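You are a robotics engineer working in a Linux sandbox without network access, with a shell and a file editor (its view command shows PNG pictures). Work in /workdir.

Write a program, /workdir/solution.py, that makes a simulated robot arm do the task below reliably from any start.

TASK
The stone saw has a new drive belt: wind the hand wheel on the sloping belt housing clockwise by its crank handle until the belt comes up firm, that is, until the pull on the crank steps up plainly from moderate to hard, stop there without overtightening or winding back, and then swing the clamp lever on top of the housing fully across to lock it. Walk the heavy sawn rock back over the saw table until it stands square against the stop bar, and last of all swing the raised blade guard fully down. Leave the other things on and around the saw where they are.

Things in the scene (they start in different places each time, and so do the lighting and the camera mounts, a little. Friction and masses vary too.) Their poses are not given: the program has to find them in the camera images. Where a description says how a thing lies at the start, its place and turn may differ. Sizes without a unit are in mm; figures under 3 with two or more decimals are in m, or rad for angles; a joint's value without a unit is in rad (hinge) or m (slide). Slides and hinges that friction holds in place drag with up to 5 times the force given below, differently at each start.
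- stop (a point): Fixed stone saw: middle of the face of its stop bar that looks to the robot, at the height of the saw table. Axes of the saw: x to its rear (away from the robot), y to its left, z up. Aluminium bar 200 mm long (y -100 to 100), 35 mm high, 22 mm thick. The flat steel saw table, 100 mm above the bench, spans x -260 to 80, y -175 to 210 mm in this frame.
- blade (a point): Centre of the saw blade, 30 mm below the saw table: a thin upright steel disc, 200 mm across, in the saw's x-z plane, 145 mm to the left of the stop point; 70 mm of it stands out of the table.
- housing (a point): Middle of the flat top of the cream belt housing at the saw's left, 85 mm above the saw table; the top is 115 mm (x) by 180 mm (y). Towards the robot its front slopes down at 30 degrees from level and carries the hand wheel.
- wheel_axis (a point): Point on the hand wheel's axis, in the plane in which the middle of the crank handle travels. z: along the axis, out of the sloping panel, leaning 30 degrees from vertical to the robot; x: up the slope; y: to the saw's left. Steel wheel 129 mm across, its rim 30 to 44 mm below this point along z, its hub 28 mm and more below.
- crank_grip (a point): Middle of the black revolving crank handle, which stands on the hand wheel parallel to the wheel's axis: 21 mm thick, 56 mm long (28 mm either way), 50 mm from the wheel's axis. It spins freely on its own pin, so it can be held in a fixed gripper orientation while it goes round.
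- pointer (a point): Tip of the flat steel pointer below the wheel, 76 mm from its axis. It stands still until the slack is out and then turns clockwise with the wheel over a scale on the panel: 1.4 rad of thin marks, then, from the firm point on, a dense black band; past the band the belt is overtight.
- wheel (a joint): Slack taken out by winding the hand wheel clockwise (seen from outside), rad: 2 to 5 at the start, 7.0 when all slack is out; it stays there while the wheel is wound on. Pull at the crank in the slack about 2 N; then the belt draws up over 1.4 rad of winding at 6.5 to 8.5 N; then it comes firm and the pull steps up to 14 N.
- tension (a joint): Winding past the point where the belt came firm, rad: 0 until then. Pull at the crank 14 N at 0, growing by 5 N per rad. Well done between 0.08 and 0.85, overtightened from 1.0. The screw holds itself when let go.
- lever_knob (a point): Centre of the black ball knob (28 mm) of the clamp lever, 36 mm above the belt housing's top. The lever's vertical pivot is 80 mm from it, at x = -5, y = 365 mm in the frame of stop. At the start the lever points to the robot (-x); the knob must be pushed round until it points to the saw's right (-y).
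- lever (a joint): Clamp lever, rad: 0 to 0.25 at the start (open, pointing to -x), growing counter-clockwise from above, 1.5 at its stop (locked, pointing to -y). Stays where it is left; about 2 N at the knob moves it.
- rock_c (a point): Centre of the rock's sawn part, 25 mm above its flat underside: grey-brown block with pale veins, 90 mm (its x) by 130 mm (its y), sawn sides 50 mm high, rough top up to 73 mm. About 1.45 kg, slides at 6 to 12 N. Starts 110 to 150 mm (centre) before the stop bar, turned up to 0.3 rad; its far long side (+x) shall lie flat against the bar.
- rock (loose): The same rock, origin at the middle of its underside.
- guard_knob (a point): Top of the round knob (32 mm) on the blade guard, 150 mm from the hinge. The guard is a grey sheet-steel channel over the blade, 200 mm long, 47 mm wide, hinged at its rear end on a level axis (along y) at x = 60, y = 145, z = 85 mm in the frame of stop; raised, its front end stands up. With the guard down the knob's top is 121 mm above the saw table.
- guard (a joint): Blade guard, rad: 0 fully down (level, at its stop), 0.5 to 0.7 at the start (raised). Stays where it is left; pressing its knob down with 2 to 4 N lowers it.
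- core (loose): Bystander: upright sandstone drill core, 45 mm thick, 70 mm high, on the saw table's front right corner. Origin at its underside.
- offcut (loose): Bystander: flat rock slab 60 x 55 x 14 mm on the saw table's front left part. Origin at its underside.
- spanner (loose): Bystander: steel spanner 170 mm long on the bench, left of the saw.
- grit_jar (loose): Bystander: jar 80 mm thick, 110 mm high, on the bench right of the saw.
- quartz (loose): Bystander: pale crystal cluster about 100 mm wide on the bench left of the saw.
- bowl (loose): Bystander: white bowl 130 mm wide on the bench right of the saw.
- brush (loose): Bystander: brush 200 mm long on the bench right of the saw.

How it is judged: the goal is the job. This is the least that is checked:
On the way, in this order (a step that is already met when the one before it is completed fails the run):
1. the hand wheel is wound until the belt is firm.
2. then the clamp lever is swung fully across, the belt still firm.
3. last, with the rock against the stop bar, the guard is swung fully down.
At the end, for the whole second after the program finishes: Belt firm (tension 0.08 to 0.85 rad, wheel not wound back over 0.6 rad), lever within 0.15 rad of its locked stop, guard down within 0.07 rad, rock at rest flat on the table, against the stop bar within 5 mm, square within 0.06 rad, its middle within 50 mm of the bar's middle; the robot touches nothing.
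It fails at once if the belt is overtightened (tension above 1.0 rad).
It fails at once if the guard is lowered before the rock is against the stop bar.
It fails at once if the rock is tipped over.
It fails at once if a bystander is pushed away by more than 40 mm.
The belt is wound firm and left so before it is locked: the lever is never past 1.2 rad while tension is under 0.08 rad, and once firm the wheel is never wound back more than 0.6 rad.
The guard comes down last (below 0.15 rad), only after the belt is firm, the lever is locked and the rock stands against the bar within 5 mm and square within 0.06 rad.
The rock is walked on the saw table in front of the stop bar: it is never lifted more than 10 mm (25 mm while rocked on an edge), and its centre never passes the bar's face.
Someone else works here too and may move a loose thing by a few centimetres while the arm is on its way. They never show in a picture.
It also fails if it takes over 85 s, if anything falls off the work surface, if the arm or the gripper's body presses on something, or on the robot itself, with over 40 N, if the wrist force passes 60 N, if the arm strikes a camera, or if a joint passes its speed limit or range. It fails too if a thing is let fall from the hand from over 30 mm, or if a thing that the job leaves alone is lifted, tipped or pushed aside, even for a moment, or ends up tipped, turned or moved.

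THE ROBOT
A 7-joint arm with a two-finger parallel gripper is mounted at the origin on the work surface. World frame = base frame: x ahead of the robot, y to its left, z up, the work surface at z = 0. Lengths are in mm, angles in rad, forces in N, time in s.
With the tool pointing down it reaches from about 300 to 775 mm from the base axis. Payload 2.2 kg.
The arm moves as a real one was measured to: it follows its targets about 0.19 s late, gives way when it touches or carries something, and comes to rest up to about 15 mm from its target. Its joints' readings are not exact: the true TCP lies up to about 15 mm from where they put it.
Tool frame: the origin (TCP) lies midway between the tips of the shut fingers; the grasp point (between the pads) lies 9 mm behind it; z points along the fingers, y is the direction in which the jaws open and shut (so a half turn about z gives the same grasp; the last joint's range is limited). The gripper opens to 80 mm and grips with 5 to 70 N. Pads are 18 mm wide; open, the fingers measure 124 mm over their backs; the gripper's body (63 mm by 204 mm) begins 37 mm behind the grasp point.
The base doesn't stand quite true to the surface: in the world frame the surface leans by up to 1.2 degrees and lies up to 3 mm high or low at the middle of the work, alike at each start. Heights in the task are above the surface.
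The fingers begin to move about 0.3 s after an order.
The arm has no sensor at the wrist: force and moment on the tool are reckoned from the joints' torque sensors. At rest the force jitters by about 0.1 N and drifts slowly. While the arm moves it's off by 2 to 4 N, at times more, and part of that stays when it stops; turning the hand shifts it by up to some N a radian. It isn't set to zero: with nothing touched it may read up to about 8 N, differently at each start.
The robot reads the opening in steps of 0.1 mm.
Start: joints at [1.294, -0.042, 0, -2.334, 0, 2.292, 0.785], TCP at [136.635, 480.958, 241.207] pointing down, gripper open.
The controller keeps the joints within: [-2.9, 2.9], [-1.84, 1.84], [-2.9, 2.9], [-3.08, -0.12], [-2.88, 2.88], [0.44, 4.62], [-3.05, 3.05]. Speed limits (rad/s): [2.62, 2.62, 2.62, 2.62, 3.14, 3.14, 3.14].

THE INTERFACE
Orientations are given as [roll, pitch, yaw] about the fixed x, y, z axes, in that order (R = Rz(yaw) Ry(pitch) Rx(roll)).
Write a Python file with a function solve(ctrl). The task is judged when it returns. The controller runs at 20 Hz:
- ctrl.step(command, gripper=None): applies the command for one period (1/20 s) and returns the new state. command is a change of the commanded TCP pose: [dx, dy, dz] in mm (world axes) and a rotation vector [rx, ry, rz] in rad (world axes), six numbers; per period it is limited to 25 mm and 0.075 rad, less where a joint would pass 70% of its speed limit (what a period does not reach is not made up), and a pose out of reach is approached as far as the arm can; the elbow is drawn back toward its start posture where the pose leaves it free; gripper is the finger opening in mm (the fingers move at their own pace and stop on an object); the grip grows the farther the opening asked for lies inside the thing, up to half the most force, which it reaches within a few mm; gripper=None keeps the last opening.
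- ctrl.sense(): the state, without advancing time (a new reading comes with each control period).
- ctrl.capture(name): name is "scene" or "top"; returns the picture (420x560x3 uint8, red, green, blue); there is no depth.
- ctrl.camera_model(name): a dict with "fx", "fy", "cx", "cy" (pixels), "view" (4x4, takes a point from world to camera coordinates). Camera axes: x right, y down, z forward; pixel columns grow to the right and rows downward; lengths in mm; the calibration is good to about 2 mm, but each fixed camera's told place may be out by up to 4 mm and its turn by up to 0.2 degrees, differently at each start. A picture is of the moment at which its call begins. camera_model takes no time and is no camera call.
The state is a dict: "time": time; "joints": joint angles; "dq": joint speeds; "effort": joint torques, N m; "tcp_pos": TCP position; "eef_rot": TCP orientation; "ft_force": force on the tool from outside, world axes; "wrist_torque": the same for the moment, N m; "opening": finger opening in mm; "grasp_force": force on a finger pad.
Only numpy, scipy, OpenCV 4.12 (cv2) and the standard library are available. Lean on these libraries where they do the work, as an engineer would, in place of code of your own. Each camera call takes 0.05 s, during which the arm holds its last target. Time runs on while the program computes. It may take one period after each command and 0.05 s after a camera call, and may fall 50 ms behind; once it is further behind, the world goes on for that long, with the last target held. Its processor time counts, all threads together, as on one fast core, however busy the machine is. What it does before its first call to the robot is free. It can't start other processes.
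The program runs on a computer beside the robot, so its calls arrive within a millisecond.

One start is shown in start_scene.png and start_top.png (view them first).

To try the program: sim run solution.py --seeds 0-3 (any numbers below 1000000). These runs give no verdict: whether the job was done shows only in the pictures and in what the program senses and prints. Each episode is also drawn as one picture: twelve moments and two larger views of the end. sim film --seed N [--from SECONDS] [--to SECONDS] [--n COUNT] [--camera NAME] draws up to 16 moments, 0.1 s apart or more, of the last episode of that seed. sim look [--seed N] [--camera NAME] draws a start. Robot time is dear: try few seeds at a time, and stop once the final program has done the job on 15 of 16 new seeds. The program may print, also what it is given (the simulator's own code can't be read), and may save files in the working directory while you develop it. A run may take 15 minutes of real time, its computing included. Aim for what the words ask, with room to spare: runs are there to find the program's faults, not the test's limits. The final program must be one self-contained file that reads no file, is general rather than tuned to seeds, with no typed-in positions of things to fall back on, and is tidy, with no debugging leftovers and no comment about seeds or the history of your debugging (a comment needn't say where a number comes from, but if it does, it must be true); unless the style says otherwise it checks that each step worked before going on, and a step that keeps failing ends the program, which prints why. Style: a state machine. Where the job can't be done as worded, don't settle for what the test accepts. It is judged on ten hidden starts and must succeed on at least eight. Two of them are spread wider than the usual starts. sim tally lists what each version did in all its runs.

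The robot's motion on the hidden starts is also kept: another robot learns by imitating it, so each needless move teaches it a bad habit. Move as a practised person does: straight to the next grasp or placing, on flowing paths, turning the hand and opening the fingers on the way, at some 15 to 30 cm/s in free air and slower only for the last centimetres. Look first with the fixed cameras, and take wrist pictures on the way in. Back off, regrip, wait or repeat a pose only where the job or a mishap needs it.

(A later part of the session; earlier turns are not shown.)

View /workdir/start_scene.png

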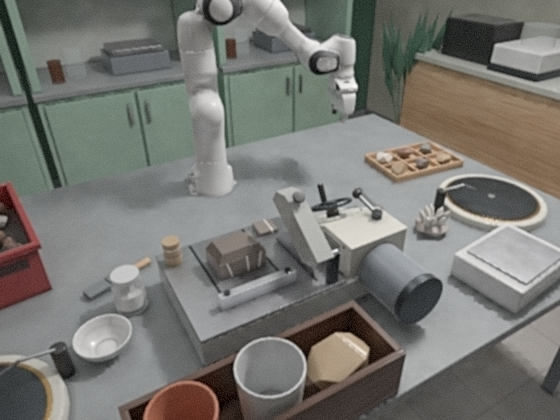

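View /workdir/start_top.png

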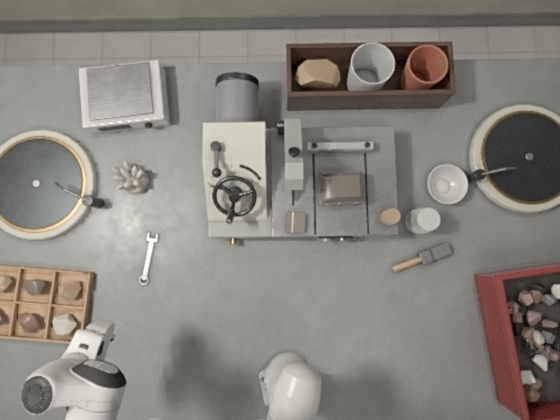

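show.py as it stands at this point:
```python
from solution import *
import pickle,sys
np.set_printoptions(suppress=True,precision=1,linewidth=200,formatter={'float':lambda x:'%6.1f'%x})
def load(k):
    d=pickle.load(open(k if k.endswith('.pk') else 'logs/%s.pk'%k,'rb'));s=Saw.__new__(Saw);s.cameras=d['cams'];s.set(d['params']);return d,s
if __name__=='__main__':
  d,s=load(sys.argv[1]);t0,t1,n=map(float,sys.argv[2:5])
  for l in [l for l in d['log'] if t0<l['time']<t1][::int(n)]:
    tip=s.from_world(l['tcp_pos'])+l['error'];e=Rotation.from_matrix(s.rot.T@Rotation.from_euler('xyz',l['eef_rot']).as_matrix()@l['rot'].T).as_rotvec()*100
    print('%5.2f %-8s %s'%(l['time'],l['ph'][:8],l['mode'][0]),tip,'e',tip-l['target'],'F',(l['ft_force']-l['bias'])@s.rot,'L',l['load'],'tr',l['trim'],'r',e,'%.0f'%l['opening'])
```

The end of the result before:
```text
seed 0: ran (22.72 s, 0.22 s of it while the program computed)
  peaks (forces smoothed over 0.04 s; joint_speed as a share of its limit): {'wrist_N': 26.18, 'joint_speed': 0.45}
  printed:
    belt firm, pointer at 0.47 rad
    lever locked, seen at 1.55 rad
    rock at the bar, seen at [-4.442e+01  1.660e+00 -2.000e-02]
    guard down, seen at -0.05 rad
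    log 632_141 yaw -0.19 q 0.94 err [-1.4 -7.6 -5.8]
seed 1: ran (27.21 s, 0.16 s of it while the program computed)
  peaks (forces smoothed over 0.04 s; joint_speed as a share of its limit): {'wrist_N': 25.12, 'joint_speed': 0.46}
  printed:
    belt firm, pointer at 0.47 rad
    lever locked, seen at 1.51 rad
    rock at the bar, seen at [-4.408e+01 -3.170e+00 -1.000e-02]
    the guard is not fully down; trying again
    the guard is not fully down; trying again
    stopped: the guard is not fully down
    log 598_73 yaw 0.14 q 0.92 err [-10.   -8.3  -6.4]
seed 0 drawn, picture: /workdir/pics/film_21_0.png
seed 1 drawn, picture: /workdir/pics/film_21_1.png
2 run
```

```bash
cd /workdir; python3 show.py 632_141 0 30 3
```

```bash
cd /workdir; python3 show.py 598_73 8 30 3
```

View /workdir/pics/film_21_1.png

```text
 0.37 grasp_cr f [-608.6  516.3  127.4] e [  -1.5    1.2   -0.2] F [   0.0   -0.0   -0.0] L [   0.0    0.0    0.0] tr [   0.0    0.0    0.0] r [   0.0    0.0   -0.0] 81
 0.52 grasp_cr f [-607.8  516.2  127.4] e [ -11.2    9.7   -1.6] F [  -0.6   -0.1   -0.6] L [   0.0    0.0    0.0] tr [  -0.0    0.0   -0.0] r [   0.0    0.3   -0.2] 81
 0.67 grasp_cr f [-600.8  514.2  126.9] e [ -29.1   27.4   -5.1] F [  -1.8    0.9   -0.2] L [   0.0    0.0    0.0] tr [  -0.1    0.0   -0.0] r [  -0.0    2.5   -1.3] 78
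 0.82 grasp_cr f [-577.9  502.2  126.6] e [ -39.0   40.2   -8.7] F [  -1.7    2.0    0.0] L [   0.0    0.0    0.0] tr [  -0.1    0.0   -0.0] r [  -0.5    6.1   -2.4] 67
 0.97 grasp_cr f [-542.4  479.6  129.6] e [ -37.0   41.7   -8.5] F [  -0.6    1.3   -1.5] L [   0.0    0.0    0.0] tr [  -0.1    0.0   -0.0] r [  -1.1    8.9   -3.6] 66
 1.12 grasp_cr f [-506.2  453.1  134.5] e [ -34.9   38.4   -5.8] F [  -1.0    0.8   -1.4] L [   0.0    0.0    0.0] tr [  -0.1    0.0   -0.0] r [  -1.7   10.7   -4.5] 66
 1.27 grasp_cr f [-472.1  428.2  138.4] e [ -35.6   35.8   -3.5] F [  -1.0    0.5    0.2] L [   0.0    0.0    0.0] tr [  -0.0    0.0   -0.0] r [  -1.5   11.2   -4.7] 66
 1.42 grasp_cr f [-438.0  404.5  140.5] e [ -36.8   33.4   -2.5] F [  -1.7    1.1   -1.1] L [   0.0    0.0    0.0] tr [  -0.0    0.0   -0.0] r [  -1.3   10.5   -4.2] 66
 1.57 grasp_cr f [-402.8  381.8  141.9] e [ -37.8   30.8   -1.9] F [  -2.3    0.8   -1.2] L [   0.0    0.0    0.0] tr [  -0.0    0.0   -0.0] r [  -1.1    8.7   -3.6] 66
 1.72 grasp_cr f [-367.5  360.0  142.8] e [ -39.1   28.0   -1.3] F [  -1.0    0.9   -1.5] L [   0.0    0.0    0.0] tr [  -0.0    0.0   -0.0] r [  -0.7    5.6   -3.2] 66
 1.87 grasp_cr f [-333.0  338.3  145.0] e [ -41.9   24.2    0.8] F [  -1.8    1.5   -1.8] L [   0.0    0.0    0.0] tr [  -0.0    0.0   -0.0] r [  -0.3    1.9   -2.7] 66
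 2.02 grasp_cr f [-300.4  316.4  147.0] e [ -39.2   15.3    2.8] F [  -2.1    0.7   -1.0] L [   0.0    0.0    0.0] tr [  -0.0    0.0   -0.0] r [   0.3    0.7   -2.4] 66
 2.22 grasp_cr f [-265.7  291.1  142.6] e [ -24.2   -1.0    7.2] F [  -2.0   -0.2   -1.2] L [   0.0    0.0    0.0] tr [  -0.0    0.0   -0.0] r [   0.4    0.5   -2.4] 66
 2.37 grasp_cr f [-250.6  287.9  140.4] e [ -26.0    1.5   20.2] F [  -1.4   -0.3   -1.3] L [   0.0    0.0    0.0] tr [  -0.0    0.0   -0.0] r [   0.5    0.2   -2.1] 66
 2.52 grasp_cr f [-235.7  284.6  130.4] e [ -21.4   -1.2   22.0] F [  -0.7    0.0   -0.2] L [   0.0    0.0    0.0] tr [   1.1    1.1   -0.8] r [   0.5    0.0   -1.6] 66
 2.67 grasp_cr f [-222.1  281.7  116.1] e [ -15.0   -4.1   18.8] F [  -1.2    0.6   -0.7] L [   0.0    0.0    0.0] tr [   3.2    2.2   -2.7] r [  -0.3    0.3   -0.9] 66
 2.82 grasp_cr f [-210.9  281.5  102.6] e [  -9.8   -4.3   17.2] F [  -1.2   -0.0    0.1] L [   0.0    0.0    0.0] tr [   4.6    3.8   -3.8] r [  -0.8    0.4   -0.3] 66
 2.97 grasp_cr f [-202.7  283.1   89.4] e [  -4.5   -2.7   11.5] F [  -0.5    0.8   -0.2] L [   0.0    0.0    0.0] tr [   4.9    5.2   -4.2] r [  -1.2    0.4   -0.2] 66
 3.12 grasp_cr f [-197.7  285.2   78.5] e [   0.5   -0.6    0.6] F [  -0.1    0.4   -1.4] L [   0.0    0.0    0.0] tr [   4.7    5.9   -4.2] r [  -1.5    0.6   -0.3] 66
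 3.27 grasp_cr f [-195.6  287.4   74.3] e [   2.6    1.6   -3.7] F [  -0.6   -0.2   -0.1] L [   0.0    0.0    0.0] tr [   4.1    5.9   -3.5] r [  -1.7    0.7   -0.3] 66
 3.42 grasp_cr f [-195.1  288.8   74.6] e [   3.1    3.0   -3.3] F [  -0.6   -0.1   -0.1] L [   0.0    0.0    0.0] tr [   3.1    5.1   -2.1] r [  -1.6    0.6   -0.2] 55
 3.57 grasp_cr f [-195.0  289.0   74.7] e [   3.2    3.2   -3.2] F [  -1.0    0.1    0.0] L [   0.0    0.0    0.0] tr [   3.1    5.1   -2.1] r [  -1.6    0.6   -0.2] 40
 3.72 grasp_cr f [-194.9  288.8   74.7] e [   3.3    3.0   -3.2] F [  -0.9    0.2   -0.4] L [   0.0    0.0    0.0] tr [   3.1    5.1   -2.1] r [  -1.5    0.6   -0.3] 25
 3.87 wind     d [-196.0  288.7   74.2] e [   0.7    1.6    0.5] F [  -2.4   -1.4    0.7] L [  -1.9    3.3   -1.1] tr [   3.1    5.1   -2.1] r [  -1.5    0.6   -0.2] 20
 4.02 wind     d [-197.2  289.2   73.5] e [   0.8   -0.2    0.6] F [  -1.2   -3.6    1.9] L [  -6.6   12.9   -3.8] tr [   3.1    5.1   -2.1] r [  -1.4    0.3   -0.3] 20
 4.17 wind     d [-198.6  291.3   72.8] e [   0.5   -0.4    0.5] F [  -0.1   -6.7    2.6] L [ -11.2   24.3   -6.4] tr [   3.1    5.1   -2.1] r [  -1.0    0.0   -0.7] 20
 4.32 wind     d [-202.2  299.3   70.6] e [   0.7   -4.3    0.5] F [  -0.4   -7.4    1.4] L [  -5.9   28.9   -3.4] tr [   3.1    5.1   -2.1] r [  -0.7    0.1   -0.8] 20
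 4.47 wind     d [-204.8  312.0   68.9] e [  -1.1   -9.6   -0.7] F [  -2.8   -8.3    1.7] L [   2.7   26.3    1.8] tr [   3.1    5.1   -2.1] r [  -1.3   -0.0   -0.2] 20
 4.62 wind     d [-203.9  327.1   69.4] e [  -4.9  -11.3   -2.9] F [  -6.8   -7.6    0.1] L [   9.1   21.0    5.6] tr [   3.1    5.1   -2.1] r [  -1.2    0.2   -0.8] 20
 4.77 wind     d [-198.7  341.7   72.4] e [  -8.7  -10.2   -5.1] F [  -7.2   -6.4   -1.3] L [  12.7   14.6    8.0] tr [   3.1    5.1   -2.1] r [  -0.8    0.5   -1.3] 20
 4.92 wind     d [-190.0  353.5   77.6] e [ -11.1   -6.9   -6.3] F [  -8.3   -3.9   -1.5] L [  15.6    8.8    9.6] tr [   3.1    5.1   -2.1] r [  -0.4    0.9   -1.1] 20
 5.07 wind     d [-179.0  361.5   84.2] e [ -12.2   -3.0   -6.8] F [  -8.9   -3.0   -1.6] L [  17.5    3.0   10.7] tr [   3.1    5.1   -2.1] r [  -0.1    1.0   -0.8] 20
 5.22 wind     d [-167.4  365.4   91.0] e [ -12.0    0.8   -6.5] F [  -9.9   -2.3   -1.0] L [  19.1   -2.9   11.7] tr [   3.1    5.1   -2.1] r [  -0.1    1.1   -0.6] 20
 5.37 wind     d [-155.6  365.3   98.1] e [ -11.0    3.9   -5.6] F [ -10.4    0.9   -1.7] L [  19.7   -9.5   12.0] tr [   3.1    5.1   -2.1] r [   0.3    1.1   -0.2] 20
 5.52 wind     d [-144.5  361.6  104.9] e [  -9.9    6.7   -4.6] F [  -9.0    2.6   -2.6] L [  18.0  -16.4   11.1] tr [   3.1    5.1   -2.1] r [   0.6    1.1    0.1] 20
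 5.67 wind     d [-134.5  354.9  110.6] e [  -7.8    9.2   -3.5] F [  -8.7    5.3    0.2] L [  14.8  -23.0    9.2] tr [   3.1    5.1   -2.1] r [   0.5    1.0    0.3] 20
 5.82 wind     d [-126.0  345.7  115.4] e [  -5.1   11.2   -2.1] F [ -10.9    6.9    0.2] L [   9.4  -28.6    7.0] tr [   3.1    5.1   -2.1] r [   0.1    0.8    0.3] 20
 5.97 wind     d [-119.9  333.8  118.7] e [  -2.1   13.1   -0.5] F [  -9.6    7.0    2.8] L [   0.8  -31.5    3.2] tr [   3.1    5.1   -2.1] r [  -0.3    0.4    0.2] 20
 6.12 wind     d [-117.9  321.7  120.5] e [  -0.2   11.8    1.2] F [  -4.7   10.2    1.5] L [  -6.4  -35.8   -0.3] tr [   3.1    5.1   -2.1] r [   0.7   -0.2    0.4] 20
 6.27 wind     d [-117.8  308.0  120.6] e [   2.7   11.4    2.9] F [  -1.8    9.8    2.7] L [ -14.9  -34.7   -5.3] tr [   3.1    5.1   -2.1] r [   1.6   -0.7    0.3] 20
 6.42 wind     d [-121.5  294.1  118.5] e [   5.7   10.6    4.7] F [   0.7    8.5    5.0] L [ -23.1  -28.7  -10.2] tr [   3.1    5.1   -2.1] r [   1.2   -1.5    1.4] 20
 6.57 wind     d [-128.9  281.5  114.2] e [   8.6    8.6    6.4] F [   4.1    6.3    5.8] L [ -29.0  -19.3  -13.7] tr [   3.1    5.1   -2.1] r [   0.6   -2.4    1.7] 20
 6.72 wind     d [-139.3  271.9  108.1] e [  10.7    5.4    7.5] F [   6.4    3.1    6.9] L [ -32.0   -8.7  -15.6] tr [   3.1    5.1   -2.1] r [  -0.2   -3.0    1.1] 20
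 6.87 wind     d [-151.6  266.4  100.8] e [  11.9    1.3    7.9] F [   5.5   -0.0    7.4] L [ -32.2    2.1  -15.8] tr [   3.1    5.1   -2.1] r [  -1.0   -3.2    0.2] 20
 7.02 wind     d [-164.4  265.5   93.0] e [  11.7   -2.8    7.5] F [   4.7   -6.4    7.9] L [ -30.2   11.8  -14.1] tr [   3.1    5.1   -2.1] r [  -1.2   -3.2   -0.5] 20
 7.17 wind     d [-177.9  269.2   84.9] e [  10.4   -7.1    6.3] F [   1.5   -9.3    9.8] L [ -24.9   19.4  -10.1] tr [   3.1    5.1   -2.1] r [  -0.9   -2.6   -1.0] 20
 7.32 wind     d [-188.7  277.3   79.2] e [  10.1  -13.8    6.8] F [   8.2  -11.5    1.4] L [ -15.3   23.3   -3.9] tr [   3.1    5.1   -2.1] r [  -1.2   -1.8   -1.5] 20
 7.52 wind     d [-194.4  284.1   75.6] e [   6.0  -10.6    4.1] F [   5.9  -14.3    4.3] L [ -15.9   30.8   -4.6] tr [   3.1    5.1   -2.1] r [  -3.0   -1.5   -2.5] 20
 7.67 wind     f [-198.1  290.0   73.2] e [  -1.1    1.8   -0.7] F [   3.2  -15.1    3.9] L [ -10.8   23.2   -4.0] tr [   3.1    5.1   -2.1] r [  -3.4   -1.3   -2.5] 20
 7.87 wind     f [-198.4  289.9   72.2] e [  -1.4    1.7   -1.7] F [  -6.5   -6.8    6.3] L [  -1.8    3.9   -0.7] tr [   3.1    5.1   -2.1] r [  -3.4   -1.2   -2.6] 20
 8.02 wind     f [-198.2  289.4   72.3] e [  -1.2    1.2   -1.6] F [  -7.7   -5.0    5.8] L [  -0.3    0.6   -0.1] tr [   3.1    5.1   -2.1] r [  -2.9   -1.0   -2.2] 20
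 8.17 wind     f [-197.8  289.3   72.5] e [  -0.8    1.2   -1.4] F [   0.7    1.2   -0.7] L [  -0.0    0.1   -0.0] tr [   3.1    5.1   -2.1] r [  -2.3   -0.9   -1.7] 23
 8.32 lock_lev f [-196.7  290.7   73.5] e [   2.7    2.6   -3.6] F [  -0.4    0.4    0.2] L [  -0.0    0.0   -0.0] tr [   3.1    4.8   -2.1] r [  -1.6   -1.1   -1.2] 36
 8.47 lock_lev f [-196.3  290.9   73.9] e [  14.3    2.8  -19.8] F [  -0.3   -0.1   -0.5] L [  -0.0    0.0   -0.0] tr [   3.0    3.9   -2.0] r [  -1.5   -0.8   -1.2] 47
 8.62 lock_lev f [-197.1  294.8   81.4] e [  22.4    6.6  -31.9] F [   0.7   -0.6   -2.2] L [  -0.0    0.0   -0.0] tr [   2.4    3.1   -1.6] r [  -0.3   -0.4   -0.7] 48
 8.77 lock_lev f [-201.5  298.5   99.7] e [   6.6    1.0  -25.3] F [   0.3    0.6   -1.7] L [  -0.0    0.0   -0.0] tr [   0.2    0.9    0.5] r [   0.1   -1.6    1.9] 48
 8.92 lock_lev f [-200.9  300.0  119.1] e [ -19.7  -19.6  -15.7] F [  -1.1   -0.4   -0.4] L [  -0.0    0.0   -0.0] tr [   0.2    0.8    0.4] r [  -3.0   -6.1   10.8] 37
 9.07 lock_lev f [-188.1  307.3  136.3] e [ -33.6  -34.3   -5.0] F [  -0.6   -1.6    0.3] L [  -0.0    0.0   -0.0] tr [   0.1    0.6    0.3] r [  -6.0   -9.8   17.6] 22
 9.22 lock_lev f [-166.4  324.0  151.4] e [ -36.4  -37.6    5.4] F [   0.4   -0.1    0.3] L [  -0.0    0.0   -0.0] tr [   0.1    0.5    0.3] r [  -7.4  -11.2   20.2] 7
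 9.37 lock_lev f [-142.6  343.8  158.1] e [ -39.9  -40.2    7.8] F [   2.3    0.4   -0.2] L [  -0.0    0.0   -0.0] tr [   0.1    0.4    0.2] r [  -7.9  -11.1   21.9] 0
 9.52 lock_lev f [-117.6  365.4  160.8] e [ -35.7  -35.8    7.7] F [   3.2   -1.0    0.5] L [  -0.0    0.0   -0.0] tr [   0.1    0.3    0.2] r [  -5.5   -7.9   15.3] 0
 9.67 lock_lev f [ -94.0  386.5  161.1] e [ -19.7  -20.8    7.2] F [   4.1   -1.7    2.0] L [  -0.0    0.0   -0.0] tr [   1.5    1.7   -1.3] r [  -2.7   -4.5    7.4] 0
 9.82 lock_lev f [ -78.4  400.0  156.5] e [  -4.2   -6.8    5.1] F [   5.3   -0.2    1.9] L [  -0.0    0.0   -0.0] tr [   3.5    3.9   -3.3] r [  -1.5   -3.2    3.9] 0
 9.97 lock_lev f [ -71.8  405.6  149.2] e [   4.0    4.0   11.9] F [   4.2   -1.9    2.0] L [  -0.0    0.0   -0.0] tr [   3.9    5.6   -3.4] r [  -1.4   -2.9    3.3] 0
10.12 lock_lev f [ -71.4  404.4  138.4] e [   7.4    9.9   18.7] F [   5.4    0.8    1.6] L [  -0.0    0.0   -0.0] tr [   2.9    5.9   -1.6] r [  -1.8   -1.6    2.3] 0
10.27 lock_lev d [ -72.6  400.0  124.9] e [   9.5   13.6   12.9] F [   0.1   -1.4   -0.3] L [   0.0    0.0    0.0] tr [   1.4    5.4   -0.5] r [  -2.5   -0.5    1.8] 0
10.42 lock_lev d [ -74.9  394.0  112.4] e [   3.6   -2.8    0.4] F [  -0.3    0.2   -0.4] L [ -10.9  -25.2    0.0] tr [   1.4    5.4   -0.5] r [  -2.6   -0.1    1.5] 0
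10.57 lock_lev d [ -77.7  384.1  105.8] e [   5.9    3.8   -6.2] F [  -0.3    0.1   -0.7] L [  -5.1  -26.2    0.0] tr [   1.4    5.4   -0.5] r [  -2.4    0.2    0.7] 0
10.72 lock_lev d [ -78.4  368.9  106.3] e [   6.3   11.2   -5.7] F [  -0.6    8.2   -5.3] L [   1.9  -20.5    0.0] tr [   1.4    5.4   -0.5] r [  -2.1    0.2   -0.4] 0
10.87 lock_lev d [ -77.9  366.5  106.7] e [   6.8    8.6   -5.3] F [  -2.3   12.6   -1.2] L [   3.3  -37.0   -0.4] tr [   1.4    5.4   -0.5] r [  -0.3   -0.7    0.3] 0
11.02 lock_lev d [ -75.8  358.9  107.9] e [   8.5    4.1   -4.1] F [   2.3   14.6   -2.6] L [   6.5  -50.2   -0.5] tr [   1.4    5.4   -0.5] r [   0.2   -1.2    0.8] 0
11.17 lock_lev d [ -69.9  345.4  110.6] e [   8.3   12.7   -1.4] F [   0.5   14.7   -3.1] L [  18.5  -40.4   -0.6] tr [   1.4    5.4   -0.5] r [   0.9   -1.9    1.1] 0
11.32 lock_lev d [ -61.3  332.5  113.0] e [   5.0   18.9    1.0] F [  -0.4   16.6   -4.4] L [  25.6  -29.1   -0.5] tr [   1.4    5.4   -0.5] r [   1.4   -1.9    1.2] 0
11.47 lock_lev d [ -54.0  323.8  113.2] e [   1.7   20.8    1.2] F [ -10.1   13.6    0.5] L [  32.3  -24.9   -0.7] tr [   1.4    5.4   -0.5] r [   2.1   -1.6    1.5] 0
11.62 lock_lev d [ -45.6  315.4  115.3] e [   1.6   18.4    3.3] F [ -11.9   12.5    1.0] L [  39.6  -23.5   -0.0] tr [   1.4    5.4   -0.5] r [   2.0   -0.8    1.3] 0
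11.77 lock_lev d [ -34.2  308.8  116.5] e [  -5.3   20.1    4.5] F [ -13.6    9.9    2.1] L [  34.6  -10.1   -0.0] tr [   1.4    5.4   -0.5] r [   1.8   -0.0    1.2] 0
11.92 lock_lev d [ -23.9  306.2  117.1] e [  -7.4   20.3    5.1] F [ -14.2    7.4    3.3] L [  29.1   -3.8   -0.0] tr [   1.4    5.4   -0.5] r [   1.0    1.0    0.8] 0
12.07 lock_lev d [ -22.3  306.1  117.5] e [  -3.6   19.9    5.5] F [ -21.7    4.3    2.8] L [  37.0   -6.0    0.7] tr [   1.4    5.4   -0.5] r [   0.1    3.3    0.4] 0
12.22 lock_lev f [ -22.1  305.9  117.5] e [   0.6   -0.1   -0.6] F [ -25.6    5.6    4.2] L [  24.1  -16.1   -2.3] tr [   1.4    5.4   -0.5] r [  -0.4    4.7    0.2] 0
12.37 lock_lev f [ -23.2  307.0  117.5] e [   7.6    1.0  -10.9] F [ -10.9   -0.5    2.1] L [   4.0   -2.7   -0.4] tr [   1.1    4.3   -0.4] r [  -0.3    5.1    0.4] 0
12.52 lock_lev f [ -21.8  308.9  122.4] e [  23.5    3.4  -24.8] F [   0.9   -0.5   -2.0] L [   0.7   -0.4   -0.1] tr [   0.9    3.5   -0.3] r [   0.1    3.0    0.8] 0
12.67 lock_lev f [ -28.3  311.5  136.2] e [  37.7    9.2  -38.0] F [   0.5   -0.8   -2.8] L [   0.1   -0.1   -0.0] tr [   0.7    2.8   -0.3] r [   0.4    1.6    0.9] 0
12.87 push_roc f [ -48.0  312.9  170.1] e [  46.5   20.5  -12.0] F [  -0.2   -0.8    0.2] L [   0.0   -0.0   -0.0] tr [   0.6    2.2   -0.2] r [   1.2   -0.5    2.2] 0
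13.02 push_roc f [ -70.2  305.3  183.1] e [  64.5   30.9    2.2] F [   1.7   -0.6   -0.3] L [   0.0   -0.0   -0.0] tr [   0.5    1.8   -0.2] r [   0.2   -0.3    7.1] 0
13.17 push_roc f [-104.7  288.6  180.9] e [  67.6   37.2    2.5] F [  -0.9   -0.5   -0.2] L [   0.0   -0.0   -0.0] tr [   0.4    1.5   -0.1] r [  -2.0    1.7   12.2] 7
13.32 push_roc f [-142.4  267.5  176.9] e [  58.2   47.2    2.7] F [  -0.5   -0.6    0.4] L [   0.0   -0.0   -0.0] tr [   0.3    1.2   -0.1] r [  -3.2    2.6   15.8] 21
13.47 push_roc f [-176.2  239.2  173.4] e [  30.2   55.2    5.4] F [  -0.8   -1.3   -0.7] L [   0.0   -0.0   -0.0] tr [   0.2    0.9   -0.1] r [  -3.5    3.0   16.6] 36
13.62 push_roc f [-193.0  200.2  169.1] e [  15.4   55.9   12.1] F [   0.4   -2.2   -1.1] L [   0.0   -0.0   -0.0] tr [   0.2    0.8   -0.1] r [  -3.4    2.8   17.4] 51
13.77 push_roc f [-197.7  155.5  159.6] e [  11.9   50.2   15.9] F [   1.5   -3.1   -0.7] L [   0.0   -0.0   -0.0] tr [   0.2    0.6   -0.1] r [  -2.8    2.5   15.9] 56
13.92 push_roc f [-200.0  113.3  145.7] e [  10.3   46.6   16.5] F [   1.5   -5.3   -0.6] L [   0.0   -0.0   -0.0] tr [   0.1    0.5   -0.0] r [  -2.2    2.3   12.7] 56
14.07 push_roc f [-202.2   74.0  130.7] e [   8.3   41.8   15.0] F [   1.8   -4.9   -0.3] L [   0.0   -0.0   -0.0] tr [   0.1    0.4   -0.0] r [  -1.3    2.2    7.6] 56
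14.32 push_roc f [-208.0   22.6  113.6] e [   2.4    8.1   10.1] F [   1.8   -6.6   -0.3] L [   0.0   -0.0   -0.0] tr [  -0.6    0.9    0.2] r [   0.0    1.8   -0.3] 56
14.47 push_roc f [-209.3   14.9  108.7] e [  -1.0    8.6   27.2] F [   2.4   -5.6    1.2] L [   0.0   -0.0   -0.0] tr [  -0.5    0.7    0.2] r [   0.1    1.2   -0.9] 56
14.62 push_roc f [-209.0   10.9   94.1] e [  -4.4    8.3   34.1] F [   2.0   -5.6    0.5] L [   0.0   -0.0   -0.0] tr [  -0.4    0.6    0.1] r [  -0.3    0.3   -0.3] 56
14.77 push_roc f [-207.4    6.6   72.5] e [  -6.7    4.1   26.1] F [   2.0   -4.6    0.6] L [   0.0   -0.0   -0.0] tr [  -0.3   -0.5   -1.9] r [  -0.3    0.2   -0.2] 56
14.92 push_roc f [-205.1    4.0   52.6] e [  -9.1    1.5   17.6] F [   2.5   -5.7   -0.4] L [   0.0   -0.0   -0.0] tr [   0.4   -1.6   -3.7] r [  -0.3    0.5   -0.2] 56
15.07 push_roc d [-202.1    2.1   37.6] e [   1.4   -0.4    2.6] F [  -1.3   -0.5   -0.3] L [  21.0    0.0    0.0] tr [   0.8   -1.7   -3.9] r [  -0.3    0.9   -0.2] 56
15.22 push_roc d [-191.8    1.5   33.2] e [  -3.3   -1.0   -1.8] F [  -1.1   -0.4   -0.4] L [  19.5    0.0    0.0] tr [   0.8   -1.7   -3.9] r [  -0.4    1.0   -0.2] 56
15.37 push_roc d [-176.5    1.3   34.7] e [ -11.4   -1.2   -0.3] F [  -0.9   -0.3   -1.2] L [   9.6    0.0    0.0] tr [   0.8   -1.7   -3.9] r [  -0.5   -0.1   -0.2] 56
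15.52 push_roc d [-164.3    2.7   34.9] e [ -12.3    0.2   -0.1] F [  -4.4    0.3    0.9] L [   9.9    0.0    0.0] tr [   0.8   -1.7   -3.9] r [  -0.6   -0.8    0.3] 56
15.67 push_roc d [-152.5    3.5   34.8] e [ -11.6    1.0   -0.2] F [  -3.8    1.2    0.9] L [  12.3    0.0    0.0] tr [   0.8   -1.7   -3.9] r [  -0.7   -1.1    0.2] 56
15.82 push_roc d [-140.1    2.1   35.1] e [ -11.1   -0.4    0.1] F [  -5.0    0.6    0.5] L [  14.0    0.0    0.0] tr [   0.8   -1.7   -3.9] r [  -0.8   -1.0   -0.1] 56
15.97 push_roc d [-126.9    1.1   35.2] e [ -11.9   -1.4    0.2] F [  -4.2    1.1    1.0] L [  13.5    0.0    0.0] tr [   0.8   -1.7   -3.9] r [  -0.9   -0.9   -0.3] 56
16.12 push_roc d [-113.4    0.6   35.4] e [ -12.4   -1.9    0.4] F [  -5.0    0.3    1.3] L [  10.5    0.0    0.0] tr [   0.8   -1.7   -3.9] r [  -1.0   -0.9   -0.3] 56
16.27 push_roc d [-101.1    0.3   35.4] e [ -12.5   -2.1    0.4] F [  -4.3    0.2    2.6] L [   4.6    0.0    0.0] tr [   0.8   -1.7   -3.9] r [  -1.1   -1.0   -0.3] 56
16.42 push_roc d [ -95.7   -0.2   35.6] e [ -12.0   -2.7    0.6] F [  -9.9   -0.3    2.0] L [   5.7    0.0    1.7] tr [   0.8   -1.7   -3.9] r [  -1.1   -0.0    0.0] 56
16.57 push_roc d [ -95.5   -0.2   35.6] e [  -2.6   -2.7    0.6] F [ -13.3   -0.1    4.5] L [  21.0    0.0    2.1] tr [   0.8   -1.7   -3.9] r [  -0.9    1.1    0.2] 56
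16.72 push_roc d [ -95.4   -0.4   35.6] e [  -0.7   -2.9    0.6] F [ -17.4    0.0    4.9] L [  28.8    0.0    2.7] tr [   0.8   -1.7   -3.9] r [  -0.7    2.2    0.3] 56
16.92 lower_gu f [ -95.4   -0.5   35.7] e [   2.7   -0.1   -3.1] F [ -16.6   -0.0    4.7] L [   9.5    0.9    0.7] tr [   0.7   -1.6   -3.6] r [  -0.4    3.5    0.3] 56
17.07 lower_gu f [ -95.9   -0.5   35.6] e [  15.0   -0.1  -19.5] F [  -3.0    0.7   -0.2] L [   1.6    0.1    0.1] tr [   0.6   -1.3   -2.9] r [  -0.3    3.5    0.3] 56
17.22 lower_gu f [ -98.2   -1.0   41.0] e [  19.1   -0.6  -43.4] F [  -0.1    0.0   -2.5] L [   0.3    0.0    0.0] tr [   0.5   -1.0   -2.4] r [  -0.2    2.4    0.1] 50
17.37 lower_gu f [-100.6   -1.2   63.8] e [   3.8   -1.7  -61.0] F [   0.7   -0.8   -2.2] L [   0.0    0.0    0.0] tr [   0.4   -0.8   -1.9] r [   0.0   -0.5    0.6] 35
17.52 lower_gu f [ -99.2    0.4  103.1] e [ -16.3   -2.2  -60.6] F [  -1.5   -0.0   -2.8] L [   0.0    0.0    0.0] tr [   0.3   -0.7   -1.5] r [   0.6   -3.5    1.1] 20
17.67 lower_gu f [ -88.2    3.2  150.1] e [ -25.5   -8.3  -41.2] F [  -1.6   -0.1   -0.2] L [   0.0    0.0    0.0] tr [   0.2   -0.5   -1.2] r [   1.2   -5.2    1.4] 5
17.82 lower_gu f [ -73.5   10.2  189.3] e [ -33.0  -31.7  -24.9] F [  -1.1   -0.6   -0.6] L [   0.0    0.0    0.0] tr [   0.2   -0.4   -1.0] r [   1.6   -7.1    1.3] 0
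17.97 lower_gu f [ -57.4   32.5  217.0] e [ -31.5  -43.5   -8.9] F [   0.1   -1.1    0.0] L [   0.0    0.0    0.0] tr [   0.2   -0.4   -0.8] r [   1.9   -6.3    1.2] 0
18.12 lower_gu f [ -40.1   67.0  230.5] e [ -18.2  -33.7    5.2] F [   0.8    0.5   -0.9] L [   0.0    0.0    0.0] tr [   0.1   -0.3   -0.6] r [   2.1   -4.2    1.4] 0
18.27 lower_gu f [ -28.8   97.6  228.3] e [  -9.1  -26.3    8.8] F [   0.6    0.2   -1.3] L [   0.0    0.0    0.0] tr [   0.1   -0.2   -0.5] r [   2.0   -2.5    1.6] 0
18.42 lower_gu f [ -23.2  120.8  219.7] e [  -4.2  -21.5    7.7] F [  -0.4   -0.7   -0.8] L [   0.0    0.0    0.0] tr [   0.5   -0.8   -0.3] r [   1.9   -1.6    1.5] 0
18.57 lower_gu d [ -21.8  138.7  211.4] e [   4.5   -6.3    5.9] F [   0.3    1.7   -0.3] L [  -0.3    0.0   -0.2] tr [   1.2   -1.8    0.3] r [   1.7   -0.7    1.5] 0
18.72 lower_gu d [ -23.7  145.1  205.8] e [   4.1    0.1    1.5] F [  -1.3    0.7   -0.5] L [ -10.8    0.0   -8.2] tr [   1.2   -1.8    0.3] r [   1.4    0.2    1.4] 0
18.87 lower_gu d [ -28.8  144.3  197.7] e [   7.0   -0.7   -0.2] F [   1.3    0.3    1.4] L [ -13.7    0.0  -12.0] tr [   1.2   -1.8    0.3] r [   1.1    1.4    1.2] 0
19.02 lower_gu d [ -33.1  144.3  193.6] e [   8.6   -0.7    1.2] F [   4.0    0.9    4.1] L [ -18.0    0.0  -17.5] tr [   1.2   -1.8    0.3] r [   1.3    0.3    1.1] 0
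19.17 lower_gu d [ -40.8  144.4  185.6] e [   8.6   -0.6    1.2] F [   2.4    2.5    4.1] L [ -19.3    0.0  -21.8] tr [   1.2   -1.8    0.3] r [   1.4   -0.3    1.0] 0
19.32 lower_gu d [ -50.3  144.4  173.4] e [  11.9   -0.6    5.9] F [   1.1    1.0    4.1] L [ -12.6    0.0  -19.1] tr [   1.2   -1.8    0.3] r [   1.3   -0.2    1.0] 0
19.47 lower_gu d [ -59.0  144.5  159.5] e [  13.0   -0.5    9.3] F [   1.5    2.0    5.0] L [  -7.8    0.0  -16.1] tr [   1.2   -1.8    0.3] r [   1.2    0.1    1.0] 0
19.62 lower_gu d [ -66.1  144.5  145.0] e [  12.7   -0.5   11.1] F [   1.2    2.4    5.1] L [  -4.9    0.0  -14.4] tr [   1.2   -1.8    0.3] r [   1.1    0.3    1.1] 0
19.77 lower_gu d [ -71.2  144.5  131.3] e [  11.8   -0.5   12.4] F [   2.5    2.3    3.7] L [  -2.5    0.0  -10.6] tr [   1.2   -1.8    0.3] r [   1.1   -0.0    1.1] 0
19.92 lower_gu d [ -74.0  144.6  121.7] e [  10.7   -0.4   10.8] F [   0.5    2.0   25.9] L [  -1.6    0.0   -9.0] tr [   1.2   -1.8    0.3] r [   1.2   -0.8    1.2] 0
20.07 lower_gu d [ -74.2  144.5  121.8] e [   8.8   -0.5    2.9] F [   0.6    2.1   12.1] L [  -5.7    0.0  -22.7] tr [   1.2   -1.8    0.3] r [   1.3   -1.1    1.1] 0
20.22 lower_gu d [ -74.3  144.5  121.7] e [   7.9   -0.5   -0.9] F [   0.3    1.8   15.9] L [  -8.9    0.0  -32.0] tr [   1.2   -1.8    0.3] r [   1.4   -1.6    1.1] 0
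20.37 lower_gu d [ -74.4  144.6  121.6] e [   7.6   -0.4   -1.7] F [   0.9    0.8   18.3] L [ -11.0    0.0  -38.5] tr [   1.2   -1.8    0.3] r [   1.5   -2.4    1.1] 0
20.52 lower_gu d [ -74.4  144.6  121.6] e [   7.5   -0.4   -1.9] F [   1.7    0.9   20.9] L [ -12.7    0.0  -44.4] tr [   1.2   -1.8    0.3] r [   1.7   -3.3    1.1] 0
20.67 lower_gu f [ -74.2  144.7  122.2] e [   0.3    0.1   -7.0] F [   1.9    0.8    8.0] L [  -3.4    0.1   -7.1] tr [   1.0   -1.5    0.3] r [   1.8   -3.8    1.1] 0
20.82 lower_gu f [ -76.3  144.3  123.7] e [  -1.9   -0.3  -27.9] F [  -0.8    0.6   -1.1] L [  -0.6    0.0   -1.2] tr [   0.8   -1.2    0.2] r [   1.5   -2.1    1.1] 0
20.97 lower_gu f [ -73.8  144.9  137.5] e [   0.7    0.3  -36.5] F [  -0.3    1.0   -1.8] L [  -0.1    0.0   -0.2] tr [   0.7   -1.0    0.2] r [   1.2   -0.6    1.1] 0
21.12 lower_gu f [ -70.1  145.7  161.8] e [   4.4    1.1  -19.7] F [  -0.4    0.9   -0.8] L [  -0.0    0.0   -0.0] tr [  -0.1   -1.2    2.2] r [   1.2   -0.6    1.2] 0
21.27 lower_gu f [ -69.7  145.8  179.3] e [   4.7    1.2   -2.3] F [   0.2    1.1   -0.1] L [  -0.0    0.0   -0.0] tr [  -0.6   -1.4    2.9] r [   1.3   -1.1    1.2] 0
```

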